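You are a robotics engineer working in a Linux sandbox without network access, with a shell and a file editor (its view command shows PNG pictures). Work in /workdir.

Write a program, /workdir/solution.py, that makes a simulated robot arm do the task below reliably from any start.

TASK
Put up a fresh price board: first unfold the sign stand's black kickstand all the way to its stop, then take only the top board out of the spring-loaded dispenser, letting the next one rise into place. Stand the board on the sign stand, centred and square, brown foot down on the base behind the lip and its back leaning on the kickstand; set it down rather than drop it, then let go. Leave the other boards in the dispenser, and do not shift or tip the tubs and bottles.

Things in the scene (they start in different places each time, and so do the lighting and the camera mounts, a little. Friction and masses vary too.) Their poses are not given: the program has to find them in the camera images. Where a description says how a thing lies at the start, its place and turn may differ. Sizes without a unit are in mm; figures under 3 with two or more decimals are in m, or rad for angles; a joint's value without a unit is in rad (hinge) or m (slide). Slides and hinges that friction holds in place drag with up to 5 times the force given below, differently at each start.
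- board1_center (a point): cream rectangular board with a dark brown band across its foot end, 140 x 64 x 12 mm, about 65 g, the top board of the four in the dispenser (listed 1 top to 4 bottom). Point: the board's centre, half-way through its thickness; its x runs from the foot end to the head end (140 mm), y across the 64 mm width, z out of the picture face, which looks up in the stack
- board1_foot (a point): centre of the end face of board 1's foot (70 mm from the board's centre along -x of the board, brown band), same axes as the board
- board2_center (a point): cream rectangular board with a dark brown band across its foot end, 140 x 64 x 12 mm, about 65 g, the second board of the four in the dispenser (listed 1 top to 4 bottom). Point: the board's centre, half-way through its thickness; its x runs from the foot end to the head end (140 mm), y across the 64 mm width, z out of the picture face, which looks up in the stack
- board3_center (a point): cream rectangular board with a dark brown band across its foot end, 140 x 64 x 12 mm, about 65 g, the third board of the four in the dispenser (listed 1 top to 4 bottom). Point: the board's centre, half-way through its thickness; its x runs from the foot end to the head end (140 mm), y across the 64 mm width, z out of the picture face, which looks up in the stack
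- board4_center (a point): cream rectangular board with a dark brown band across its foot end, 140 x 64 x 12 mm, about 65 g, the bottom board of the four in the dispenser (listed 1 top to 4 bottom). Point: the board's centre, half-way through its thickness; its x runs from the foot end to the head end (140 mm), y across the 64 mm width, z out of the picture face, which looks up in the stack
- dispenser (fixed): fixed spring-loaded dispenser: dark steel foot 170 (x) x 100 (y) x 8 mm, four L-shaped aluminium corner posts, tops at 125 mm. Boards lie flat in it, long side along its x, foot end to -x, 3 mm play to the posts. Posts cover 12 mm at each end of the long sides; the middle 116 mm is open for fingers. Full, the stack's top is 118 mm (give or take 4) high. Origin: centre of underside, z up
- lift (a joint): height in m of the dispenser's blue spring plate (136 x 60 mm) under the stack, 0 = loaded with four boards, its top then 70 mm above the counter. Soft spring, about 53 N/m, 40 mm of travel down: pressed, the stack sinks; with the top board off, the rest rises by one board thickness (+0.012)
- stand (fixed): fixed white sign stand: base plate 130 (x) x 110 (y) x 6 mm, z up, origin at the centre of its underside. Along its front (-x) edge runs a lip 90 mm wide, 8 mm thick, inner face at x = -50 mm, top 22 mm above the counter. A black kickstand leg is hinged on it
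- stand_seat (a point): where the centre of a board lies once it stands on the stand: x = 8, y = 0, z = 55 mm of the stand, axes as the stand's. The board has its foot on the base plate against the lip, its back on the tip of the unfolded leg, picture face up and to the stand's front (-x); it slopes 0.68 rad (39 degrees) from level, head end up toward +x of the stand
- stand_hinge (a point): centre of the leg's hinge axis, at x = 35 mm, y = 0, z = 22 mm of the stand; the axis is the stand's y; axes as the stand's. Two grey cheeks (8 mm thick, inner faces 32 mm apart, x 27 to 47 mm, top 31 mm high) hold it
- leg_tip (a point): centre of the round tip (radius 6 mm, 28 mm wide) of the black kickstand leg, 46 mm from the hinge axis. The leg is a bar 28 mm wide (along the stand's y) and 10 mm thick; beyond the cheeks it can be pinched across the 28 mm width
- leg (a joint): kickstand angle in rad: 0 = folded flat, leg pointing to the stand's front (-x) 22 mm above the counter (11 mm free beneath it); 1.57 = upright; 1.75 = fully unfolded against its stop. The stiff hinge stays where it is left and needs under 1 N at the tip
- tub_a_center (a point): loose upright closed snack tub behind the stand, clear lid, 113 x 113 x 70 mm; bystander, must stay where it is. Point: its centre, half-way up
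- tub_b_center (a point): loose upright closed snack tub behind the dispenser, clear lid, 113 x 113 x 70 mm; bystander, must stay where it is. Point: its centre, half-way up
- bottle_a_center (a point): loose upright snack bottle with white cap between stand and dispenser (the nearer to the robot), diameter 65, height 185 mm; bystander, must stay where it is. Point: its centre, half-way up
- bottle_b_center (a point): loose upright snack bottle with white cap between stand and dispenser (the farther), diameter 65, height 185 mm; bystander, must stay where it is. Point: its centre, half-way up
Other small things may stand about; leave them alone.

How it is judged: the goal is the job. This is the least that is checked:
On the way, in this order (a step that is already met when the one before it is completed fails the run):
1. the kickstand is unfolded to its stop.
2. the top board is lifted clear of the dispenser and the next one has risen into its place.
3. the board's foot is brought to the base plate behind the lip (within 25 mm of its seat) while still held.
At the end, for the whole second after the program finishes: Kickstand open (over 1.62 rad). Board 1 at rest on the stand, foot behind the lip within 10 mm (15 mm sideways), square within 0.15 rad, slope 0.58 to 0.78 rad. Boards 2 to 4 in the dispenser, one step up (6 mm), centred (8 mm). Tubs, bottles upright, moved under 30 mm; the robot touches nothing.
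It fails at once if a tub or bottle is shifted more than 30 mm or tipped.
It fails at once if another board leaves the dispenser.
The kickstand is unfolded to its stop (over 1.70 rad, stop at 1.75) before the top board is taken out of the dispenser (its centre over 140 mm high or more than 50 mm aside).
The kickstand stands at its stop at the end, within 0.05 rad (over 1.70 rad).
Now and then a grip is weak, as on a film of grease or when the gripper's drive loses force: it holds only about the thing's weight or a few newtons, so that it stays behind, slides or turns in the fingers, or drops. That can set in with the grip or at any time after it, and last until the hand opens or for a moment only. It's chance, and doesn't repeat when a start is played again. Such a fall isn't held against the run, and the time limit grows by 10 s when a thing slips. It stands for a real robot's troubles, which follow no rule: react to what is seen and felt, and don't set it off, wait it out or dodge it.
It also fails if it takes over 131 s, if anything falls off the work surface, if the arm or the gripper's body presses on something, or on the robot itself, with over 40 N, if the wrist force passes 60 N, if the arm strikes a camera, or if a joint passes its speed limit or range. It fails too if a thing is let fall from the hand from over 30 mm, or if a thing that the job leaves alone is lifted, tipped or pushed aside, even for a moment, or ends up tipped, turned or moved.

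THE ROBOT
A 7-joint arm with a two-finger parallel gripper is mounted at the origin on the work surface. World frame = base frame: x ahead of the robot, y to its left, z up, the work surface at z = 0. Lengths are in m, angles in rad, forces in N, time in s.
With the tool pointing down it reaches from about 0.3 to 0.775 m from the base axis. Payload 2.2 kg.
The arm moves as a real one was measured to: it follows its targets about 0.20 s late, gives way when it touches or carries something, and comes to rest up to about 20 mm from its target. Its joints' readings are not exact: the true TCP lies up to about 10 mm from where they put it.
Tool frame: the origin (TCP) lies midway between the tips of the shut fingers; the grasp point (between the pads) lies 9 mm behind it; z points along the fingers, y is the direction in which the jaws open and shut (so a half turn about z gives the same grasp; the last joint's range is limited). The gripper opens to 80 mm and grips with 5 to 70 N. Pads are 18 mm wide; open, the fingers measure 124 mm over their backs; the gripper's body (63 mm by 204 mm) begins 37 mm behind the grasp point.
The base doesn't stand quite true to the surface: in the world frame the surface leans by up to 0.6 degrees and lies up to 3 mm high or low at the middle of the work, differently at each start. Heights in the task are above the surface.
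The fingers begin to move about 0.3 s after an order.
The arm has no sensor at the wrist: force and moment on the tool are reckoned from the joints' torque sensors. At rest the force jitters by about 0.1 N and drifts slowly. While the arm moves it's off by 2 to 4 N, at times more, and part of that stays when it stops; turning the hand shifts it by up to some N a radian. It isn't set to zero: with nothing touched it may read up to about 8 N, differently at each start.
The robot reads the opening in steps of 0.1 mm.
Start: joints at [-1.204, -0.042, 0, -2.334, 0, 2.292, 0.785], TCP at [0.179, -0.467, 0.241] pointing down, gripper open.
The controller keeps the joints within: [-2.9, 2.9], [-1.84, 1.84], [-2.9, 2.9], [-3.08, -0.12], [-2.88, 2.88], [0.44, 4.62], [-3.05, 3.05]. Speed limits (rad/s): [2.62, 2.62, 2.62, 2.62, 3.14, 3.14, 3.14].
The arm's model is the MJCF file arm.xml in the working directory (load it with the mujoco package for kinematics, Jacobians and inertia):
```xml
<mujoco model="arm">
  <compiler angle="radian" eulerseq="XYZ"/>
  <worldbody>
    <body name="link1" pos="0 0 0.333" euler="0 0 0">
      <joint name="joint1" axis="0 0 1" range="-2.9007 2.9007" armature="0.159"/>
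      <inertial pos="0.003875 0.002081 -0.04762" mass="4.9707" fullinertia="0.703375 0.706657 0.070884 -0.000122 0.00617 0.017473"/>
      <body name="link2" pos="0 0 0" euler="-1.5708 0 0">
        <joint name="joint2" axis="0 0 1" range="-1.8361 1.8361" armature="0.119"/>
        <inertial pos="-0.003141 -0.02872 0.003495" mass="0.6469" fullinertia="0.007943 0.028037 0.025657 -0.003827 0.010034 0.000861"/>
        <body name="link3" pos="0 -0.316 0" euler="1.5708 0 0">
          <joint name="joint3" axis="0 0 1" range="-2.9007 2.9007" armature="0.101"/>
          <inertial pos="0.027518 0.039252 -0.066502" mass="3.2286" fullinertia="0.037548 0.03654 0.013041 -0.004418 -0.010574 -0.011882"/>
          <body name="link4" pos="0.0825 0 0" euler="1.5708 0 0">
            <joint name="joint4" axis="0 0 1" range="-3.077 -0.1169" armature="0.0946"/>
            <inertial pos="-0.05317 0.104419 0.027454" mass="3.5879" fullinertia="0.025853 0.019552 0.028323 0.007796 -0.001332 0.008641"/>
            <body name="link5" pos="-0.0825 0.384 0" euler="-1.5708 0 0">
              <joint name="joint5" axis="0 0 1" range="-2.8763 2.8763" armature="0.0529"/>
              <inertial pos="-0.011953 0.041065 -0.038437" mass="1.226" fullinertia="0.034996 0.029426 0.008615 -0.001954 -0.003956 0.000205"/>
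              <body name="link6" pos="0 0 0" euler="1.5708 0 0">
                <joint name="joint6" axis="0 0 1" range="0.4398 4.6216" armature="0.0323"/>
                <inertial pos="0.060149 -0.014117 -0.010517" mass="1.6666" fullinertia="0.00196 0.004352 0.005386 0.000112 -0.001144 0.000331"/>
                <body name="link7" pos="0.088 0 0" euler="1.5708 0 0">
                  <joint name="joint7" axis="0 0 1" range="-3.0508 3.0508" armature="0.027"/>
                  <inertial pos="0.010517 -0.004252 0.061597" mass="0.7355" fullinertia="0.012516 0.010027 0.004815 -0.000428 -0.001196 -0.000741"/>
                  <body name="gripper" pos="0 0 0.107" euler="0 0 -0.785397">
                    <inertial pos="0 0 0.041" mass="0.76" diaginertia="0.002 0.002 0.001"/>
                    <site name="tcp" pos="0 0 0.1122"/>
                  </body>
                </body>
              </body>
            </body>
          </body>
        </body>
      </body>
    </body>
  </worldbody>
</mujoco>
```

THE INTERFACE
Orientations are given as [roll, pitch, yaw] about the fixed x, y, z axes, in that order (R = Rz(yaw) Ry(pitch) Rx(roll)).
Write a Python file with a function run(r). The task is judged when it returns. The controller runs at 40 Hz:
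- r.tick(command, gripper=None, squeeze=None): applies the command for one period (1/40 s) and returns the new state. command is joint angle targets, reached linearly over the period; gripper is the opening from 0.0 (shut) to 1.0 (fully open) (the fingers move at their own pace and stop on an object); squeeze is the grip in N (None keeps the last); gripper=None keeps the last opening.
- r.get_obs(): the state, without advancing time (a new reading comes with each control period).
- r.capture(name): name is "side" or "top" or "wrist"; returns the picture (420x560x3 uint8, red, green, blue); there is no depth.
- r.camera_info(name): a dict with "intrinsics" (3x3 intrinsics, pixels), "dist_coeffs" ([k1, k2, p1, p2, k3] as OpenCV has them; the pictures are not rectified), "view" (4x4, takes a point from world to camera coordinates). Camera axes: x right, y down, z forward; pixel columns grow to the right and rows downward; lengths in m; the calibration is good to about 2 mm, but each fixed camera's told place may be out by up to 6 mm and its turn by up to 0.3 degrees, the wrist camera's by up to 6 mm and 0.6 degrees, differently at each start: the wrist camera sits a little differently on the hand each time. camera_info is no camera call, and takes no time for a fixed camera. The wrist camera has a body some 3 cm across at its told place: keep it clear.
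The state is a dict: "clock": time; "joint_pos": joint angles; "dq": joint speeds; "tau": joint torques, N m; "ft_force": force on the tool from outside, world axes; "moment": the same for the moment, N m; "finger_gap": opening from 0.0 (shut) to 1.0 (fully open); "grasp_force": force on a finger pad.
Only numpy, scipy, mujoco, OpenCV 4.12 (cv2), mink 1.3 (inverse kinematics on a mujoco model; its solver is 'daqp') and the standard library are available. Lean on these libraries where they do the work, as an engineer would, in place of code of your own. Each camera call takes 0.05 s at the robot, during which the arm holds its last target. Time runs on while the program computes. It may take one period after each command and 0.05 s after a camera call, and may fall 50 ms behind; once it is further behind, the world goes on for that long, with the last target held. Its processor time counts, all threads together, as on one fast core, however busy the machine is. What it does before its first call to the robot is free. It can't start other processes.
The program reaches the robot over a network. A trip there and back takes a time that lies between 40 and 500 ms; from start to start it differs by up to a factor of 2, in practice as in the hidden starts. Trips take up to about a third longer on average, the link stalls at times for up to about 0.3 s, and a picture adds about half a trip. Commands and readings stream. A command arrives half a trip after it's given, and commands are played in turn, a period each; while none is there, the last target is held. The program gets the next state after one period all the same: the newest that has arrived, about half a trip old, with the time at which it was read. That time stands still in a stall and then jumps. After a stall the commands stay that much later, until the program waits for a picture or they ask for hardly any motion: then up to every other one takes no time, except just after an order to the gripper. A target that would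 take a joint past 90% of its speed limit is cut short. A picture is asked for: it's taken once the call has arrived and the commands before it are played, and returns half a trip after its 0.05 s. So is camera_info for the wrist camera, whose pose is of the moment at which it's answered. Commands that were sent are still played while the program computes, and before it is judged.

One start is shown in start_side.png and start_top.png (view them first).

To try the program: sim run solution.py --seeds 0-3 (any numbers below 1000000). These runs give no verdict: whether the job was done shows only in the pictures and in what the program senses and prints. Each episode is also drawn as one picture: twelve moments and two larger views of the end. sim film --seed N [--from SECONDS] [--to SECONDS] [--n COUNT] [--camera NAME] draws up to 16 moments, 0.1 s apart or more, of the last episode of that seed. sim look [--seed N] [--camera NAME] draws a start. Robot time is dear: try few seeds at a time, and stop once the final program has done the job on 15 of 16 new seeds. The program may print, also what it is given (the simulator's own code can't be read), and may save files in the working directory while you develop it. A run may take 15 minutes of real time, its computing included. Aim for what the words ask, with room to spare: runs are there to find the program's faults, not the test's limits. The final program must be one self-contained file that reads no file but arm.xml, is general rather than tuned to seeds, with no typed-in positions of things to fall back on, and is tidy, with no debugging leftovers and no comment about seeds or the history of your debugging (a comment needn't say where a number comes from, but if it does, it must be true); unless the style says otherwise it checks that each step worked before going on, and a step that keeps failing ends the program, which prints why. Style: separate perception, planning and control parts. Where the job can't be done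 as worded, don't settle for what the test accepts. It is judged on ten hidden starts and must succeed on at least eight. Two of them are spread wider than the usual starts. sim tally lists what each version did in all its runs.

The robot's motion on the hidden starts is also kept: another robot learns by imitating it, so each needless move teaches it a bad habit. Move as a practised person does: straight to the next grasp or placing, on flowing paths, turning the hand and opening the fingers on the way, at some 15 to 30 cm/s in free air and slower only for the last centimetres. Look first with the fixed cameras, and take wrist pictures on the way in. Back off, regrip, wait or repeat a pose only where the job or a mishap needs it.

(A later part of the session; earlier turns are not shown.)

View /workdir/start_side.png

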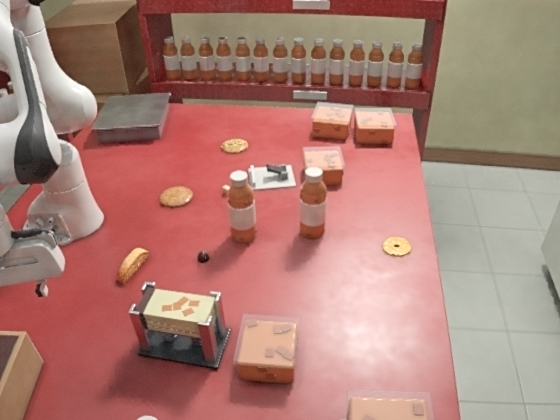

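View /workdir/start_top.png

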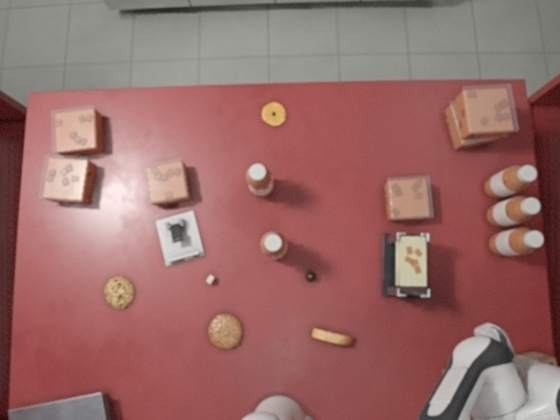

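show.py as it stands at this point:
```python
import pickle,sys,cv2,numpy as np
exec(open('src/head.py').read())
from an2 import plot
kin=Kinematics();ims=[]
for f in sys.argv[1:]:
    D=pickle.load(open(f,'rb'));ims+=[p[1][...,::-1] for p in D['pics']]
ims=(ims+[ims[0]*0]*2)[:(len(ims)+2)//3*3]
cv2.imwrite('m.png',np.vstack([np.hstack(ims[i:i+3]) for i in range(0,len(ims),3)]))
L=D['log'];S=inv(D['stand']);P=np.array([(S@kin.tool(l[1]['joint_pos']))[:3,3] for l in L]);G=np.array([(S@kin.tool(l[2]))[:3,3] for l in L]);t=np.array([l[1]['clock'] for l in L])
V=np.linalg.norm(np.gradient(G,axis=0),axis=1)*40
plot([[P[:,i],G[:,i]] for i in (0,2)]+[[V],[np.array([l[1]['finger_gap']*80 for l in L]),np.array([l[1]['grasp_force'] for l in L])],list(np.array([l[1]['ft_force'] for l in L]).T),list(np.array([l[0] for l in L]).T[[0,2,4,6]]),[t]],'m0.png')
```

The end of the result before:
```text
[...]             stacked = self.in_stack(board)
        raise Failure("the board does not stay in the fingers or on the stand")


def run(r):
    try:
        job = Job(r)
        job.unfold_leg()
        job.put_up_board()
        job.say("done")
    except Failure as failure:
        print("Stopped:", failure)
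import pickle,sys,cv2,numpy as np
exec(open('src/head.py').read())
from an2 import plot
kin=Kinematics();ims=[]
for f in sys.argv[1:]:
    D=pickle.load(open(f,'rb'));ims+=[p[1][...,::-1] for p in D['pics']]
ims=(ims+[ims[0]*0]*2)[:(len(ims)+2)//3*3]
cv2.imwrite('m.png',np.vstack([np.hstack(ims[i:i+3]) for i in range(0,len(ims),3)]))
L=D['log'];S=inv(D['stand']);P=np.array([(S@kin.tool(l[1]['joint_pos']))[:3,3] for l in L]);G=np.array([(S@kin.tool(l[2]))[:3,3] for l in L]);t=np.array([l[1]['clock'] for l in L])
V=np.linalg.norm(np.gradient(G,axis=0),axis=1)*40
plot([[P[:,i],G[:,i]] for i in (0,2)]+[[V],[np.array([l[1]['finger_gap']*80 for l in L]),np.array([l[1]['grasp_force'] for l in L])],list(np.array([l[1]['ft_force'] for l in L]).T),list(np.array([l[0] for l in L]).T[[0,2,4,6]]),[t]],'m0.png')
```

```bash
cd /workdir; sed -n 100,150p src/perception.py; ls -lt d | head -20; sim tally | tail -40
```

```text
        area = (np.abs(template - main).max(-1) < 10).astype(np.float32)
        scores.append(cv2.matchTemplate(level, tints(template), cv2.TM_CCOEFF_NORMED)
                      * cv2.matchTemplate(likeness, area / area.sum(), cv2.TM_CCORR))
    return np.max(scores, 0), np.asarray(yaws)[np.argmax(scores, 0)], grid[n:-n, n:-n]


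def best_match(*args):
    score, yaw, grid = match_map(*args)
    best = np.unravel_index(score.argmax(), score.shape)
    return pose(grid[best], (0, 0, yaw[best])), score[best]


def match_near(view, sketch, size, guess, height, reach=0.03):
    yaws = yaw_of(guess) + np.linspace(-0.12, 0.12, 7)
    return best_match(view, sketch, size, height, guess[:2, 3], (reach, reach), yaws, 0.002)[0]


# ---- fine fit: edges of a model are laid on brightness steps in the picture

def edge_points(segments, spacing):
    """Points and directions along segments. Seen from the camera, the brighter side is on the left."""
    points, directions = [], []
    for a, b in np.asarray(segments, float):
        length = np.linalg.norm(b - a)
        along = np.linspace(0.0012, length - 0.0012, max(2, round(length / spacing)))
        points.append(a + along[:, None] * (b - a) / length)
        directions.append(np.tile((b - a) / length, (len(along), 1)))
    return np.vstack(points), np.vstack(directions)


def edge_pixels(view, points, directions):
    """Pixels of edge points, and unit normals toward the brighter side."""
    pixels = view.project(points)
    tangent = view.project(points + 1e-4 * directions) - pixels
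    tangent /= np.linalg.norm(tangent, axis=-1, keepdims=True) + 1e-12
    return pixels, tangent[..., ::-1] * [1, -1]


def edge_contrast(view, points, directions, offsets):
    """Mean relative brightness step over each row of edge points; it must hold at all the offsets."""
    pixels, normals = edge_pixels(view, points, directions)
    bright = np.min([view.sample(pixels + offset * normals) for offset in offsets], 0)
    dark = view.sample(pixels - offsets[0] * normals)
    return ((bright - dark) / (bright + dark + 30) * view.shows(pixels)).mean(-1)


def nearest_steps(view, points, directions, reach, either_way):
    """The strongest brightness step within reach of each edge point, to a fraction of a pixel."""
    pixels, normals = edge_pixels(view, points, directions)
    across = np.arange(-reach - 1.5, reach + 1.6, 0.5)
    rays = pixels[:, None] + across[:, None] * normals[:, None]
total 146688
-rw-r--r-- 1 agent agent 8459157 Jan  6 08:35 r_602_-260.pkl
-rw-r--r-- 1 agent agent 7710521 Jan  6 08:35 r_518_268.pkl
-rw-r--r-- 1 agent agent 7663911 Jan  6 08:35 r_538_-283.pkl
-rw-r--r-- 1 agent agent 6172705 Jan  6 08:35 r_540_-300.pkl
-rw-r--r-- 1 agent agent 6078018 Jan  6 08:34 r_618_085.pkl
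-rw-r--r-- 1 agent agent 6067515 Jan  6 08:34 r_540_-222.pkl
-rw-r--r-- 1 agent agent 6072849 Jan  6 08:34 r_610_-157.pkl
-rw-r--r-- 1 agent agent 6094065 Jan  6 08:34 r_638_115.pkl
-rw-r--r-- 1 agent agent 6081558 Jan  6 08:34 r_433_-322.pkl
-rw-r--r-- 1 agent agent 6077545 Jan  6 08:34 r_562_-210.pkl
-rw-r--r-- 1 agent agent 6111778 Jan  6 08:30 r_428_283.pkl
-rw-r--r-- 1 agent agent 6860994 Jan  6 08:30 r_508_-253.pkl
-rw-r--r-- 1 agent agent 6128747 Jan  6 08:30 r_483_240.pkl
-rw-r--r-- 1 agent agent 6101715 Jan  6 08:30 r_638_202.pkl
-rw-r--r-- 1 agent agent 4723711 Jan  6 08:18 r_420_133.pkl
-rw-r--r-- 1 agent agent 4714978 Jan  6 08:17 r_580_155.pkl
-rw-r--r-- 1 agent agent 5530943 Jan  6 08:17 r_580_-113.pkl
-rw-r--r-- 1 agent agent 4790980 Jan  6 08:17 r_575_105.pkl
-rw-r--r-- 1 agent agent 3919705 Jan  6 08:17 r_550_-130.pkl
version 1, grab.py: 4 runs, on seeds 0-3; peak wrist force 0 N, highest fall 0 mm, largest shift of a thing to be left alone 0 mm
version 2, probe.py: 2 runs, on seeds 0,2; peak wrist force 3 N, highest fall 0 mm, largest shift of a thing to be left alone 0 mm
version 3, cal.py: 3 runs, on seeds 2,9,14; peak wrist force 12 N, highest fall 0 mm, largest shift of a thing to be left alone 0 mm
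version 4, dbg.py: 2 runs, on seeds 2,9; peak wrist force 10 N, highest fall 0 mm, largest shift of a thing to be left alone 0 mm
version 5, dbg.py: 6 runs, on seeds 4,7,67,79,102,113; peak wrist force 22 N, highest fall 0 mm, largest shift of a thing to be left alone 0 mm
version 6, press.py: 3 runs, on seeds 3,5,14; peak wrist force 1 N, highest fall 0 mm, largest shift of a thing to be left alone 0 mm
version 7, press.py: 2 runs, on seeds 3,14; peak wrist force 1 N, highest fall 0 mm, largest shift of a thing to be left alone 0 mm
version 8, dbg.py: 6 runs, on seeds 20-25; peak wrist force 13 N, highest fall 0 mm, largest shift of a thing to be left alone 0 mm
version 9, press.py: 3 runs, on seeds 3,14,24; peak wrist force 1 N, highest fall 0 mm, largest shift of a thing to be left alone 0 mm
version 10, dbg.py: 6 runs, on seeds 26-31; peak wrist force 15 N, highest fall 0 mm, largest shift of a thing to be left alone 0 mm
version 11, drop.py: 4 runs, on seeds 2,9,21,25; peak wrist force 25 N, highest fall 200 mm, largest shift of a thing to be left alone 1 mm
The program as it stands hasn't run.
```

```bash
cd /workdir; export OMP_NUM_THREADS=1 OPENBLAS_NUM_THREADS=1; python show.py d/r_602_-260.pkl
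```

View /workdir/m.png

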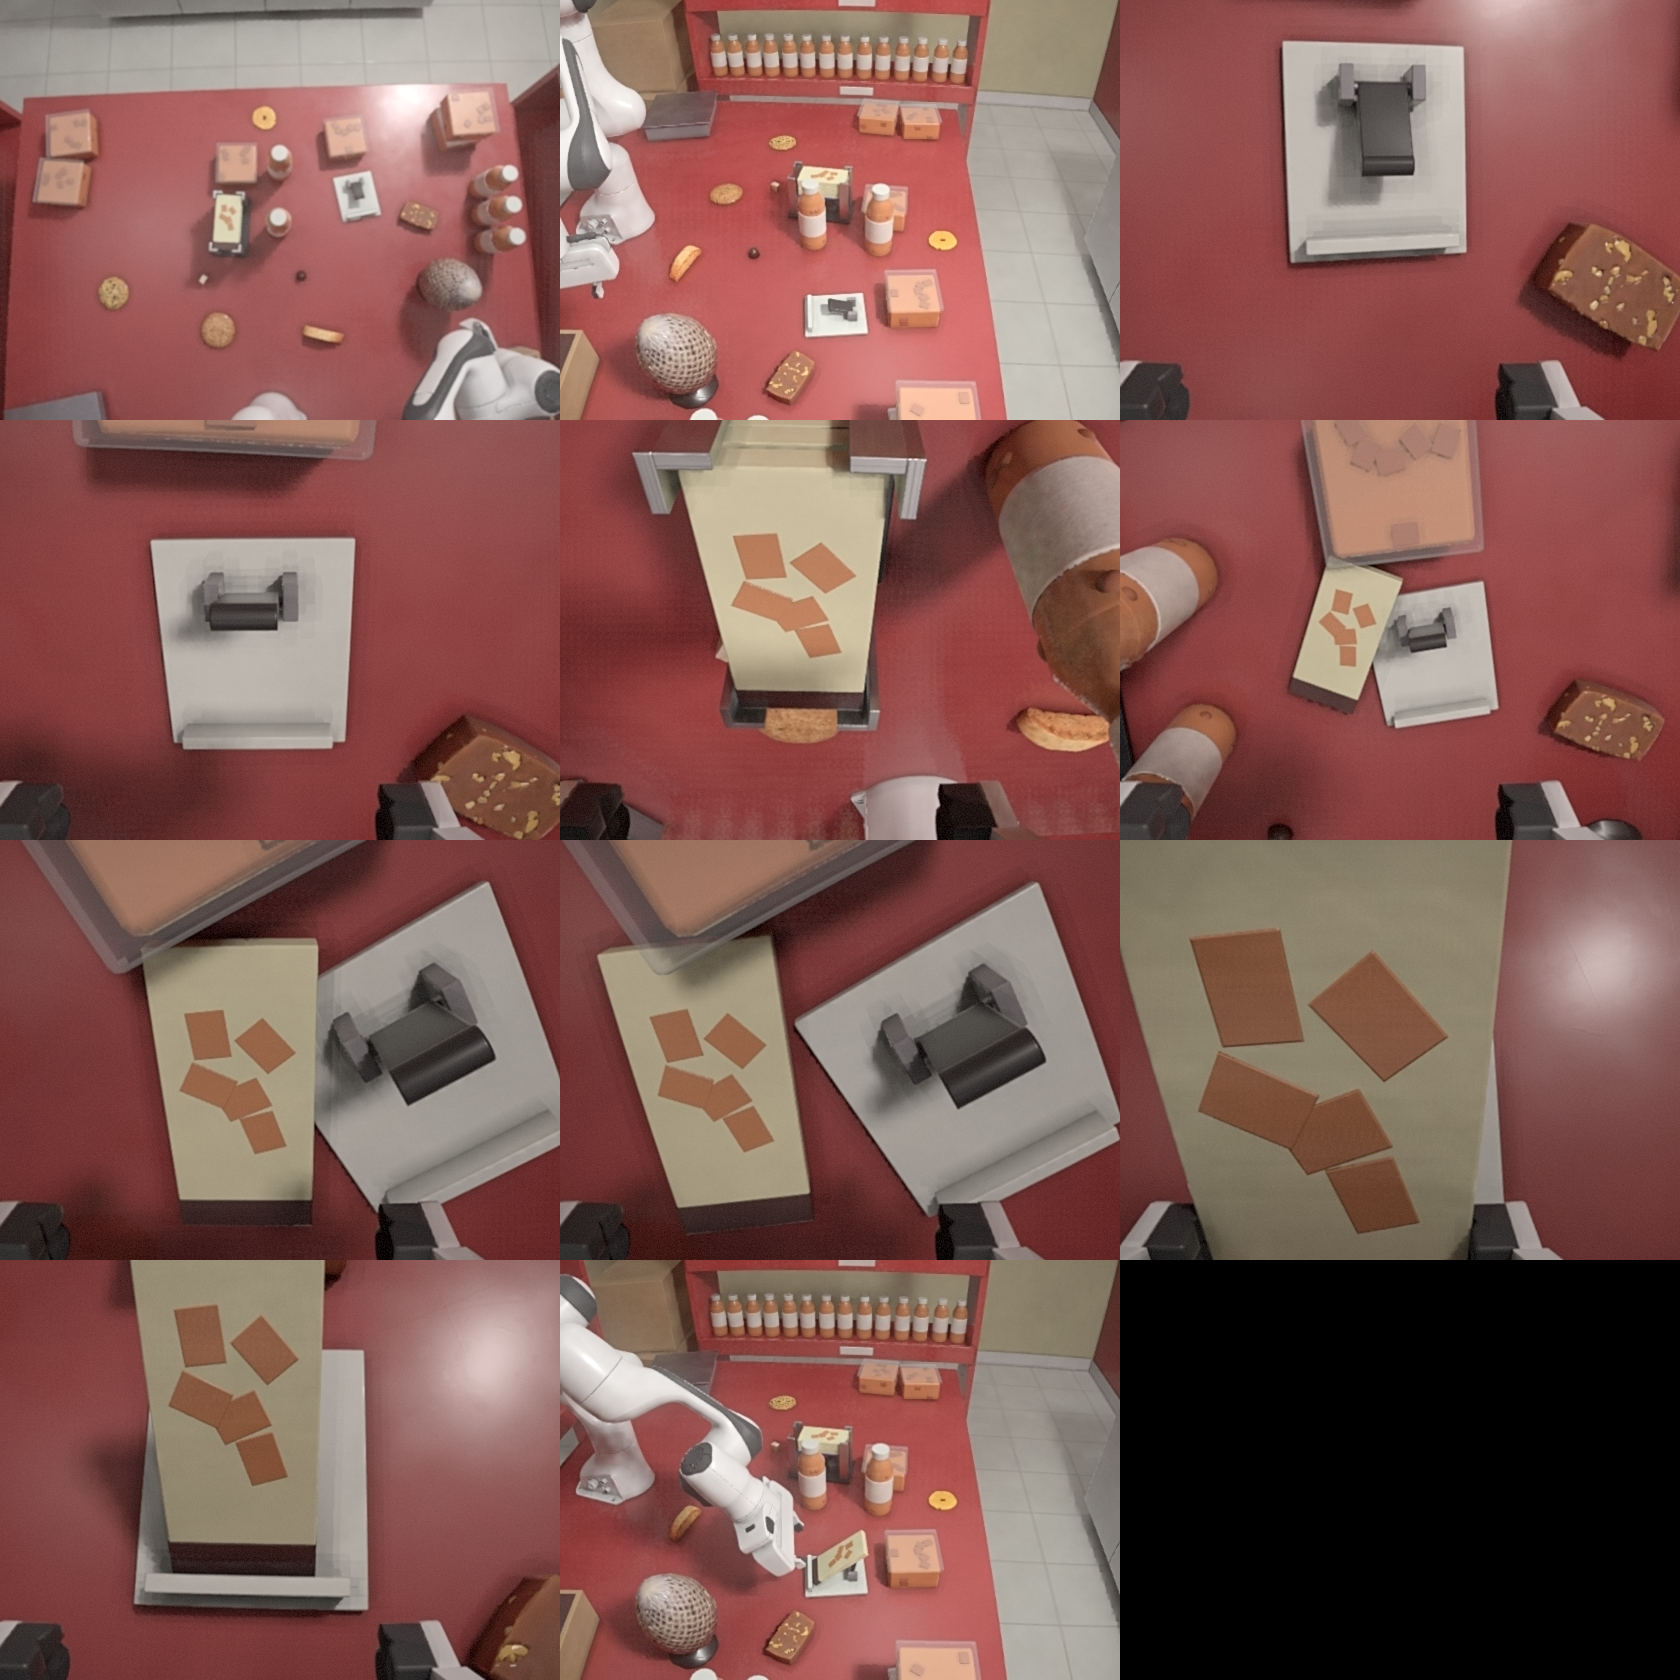

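```bash
cd /workdir; export OMP_NUM_THREADS=1 OPENBLAS_NUM_THREADS=1; python show.py d/r_540_-300.pkl
```

View /workdir/m.png

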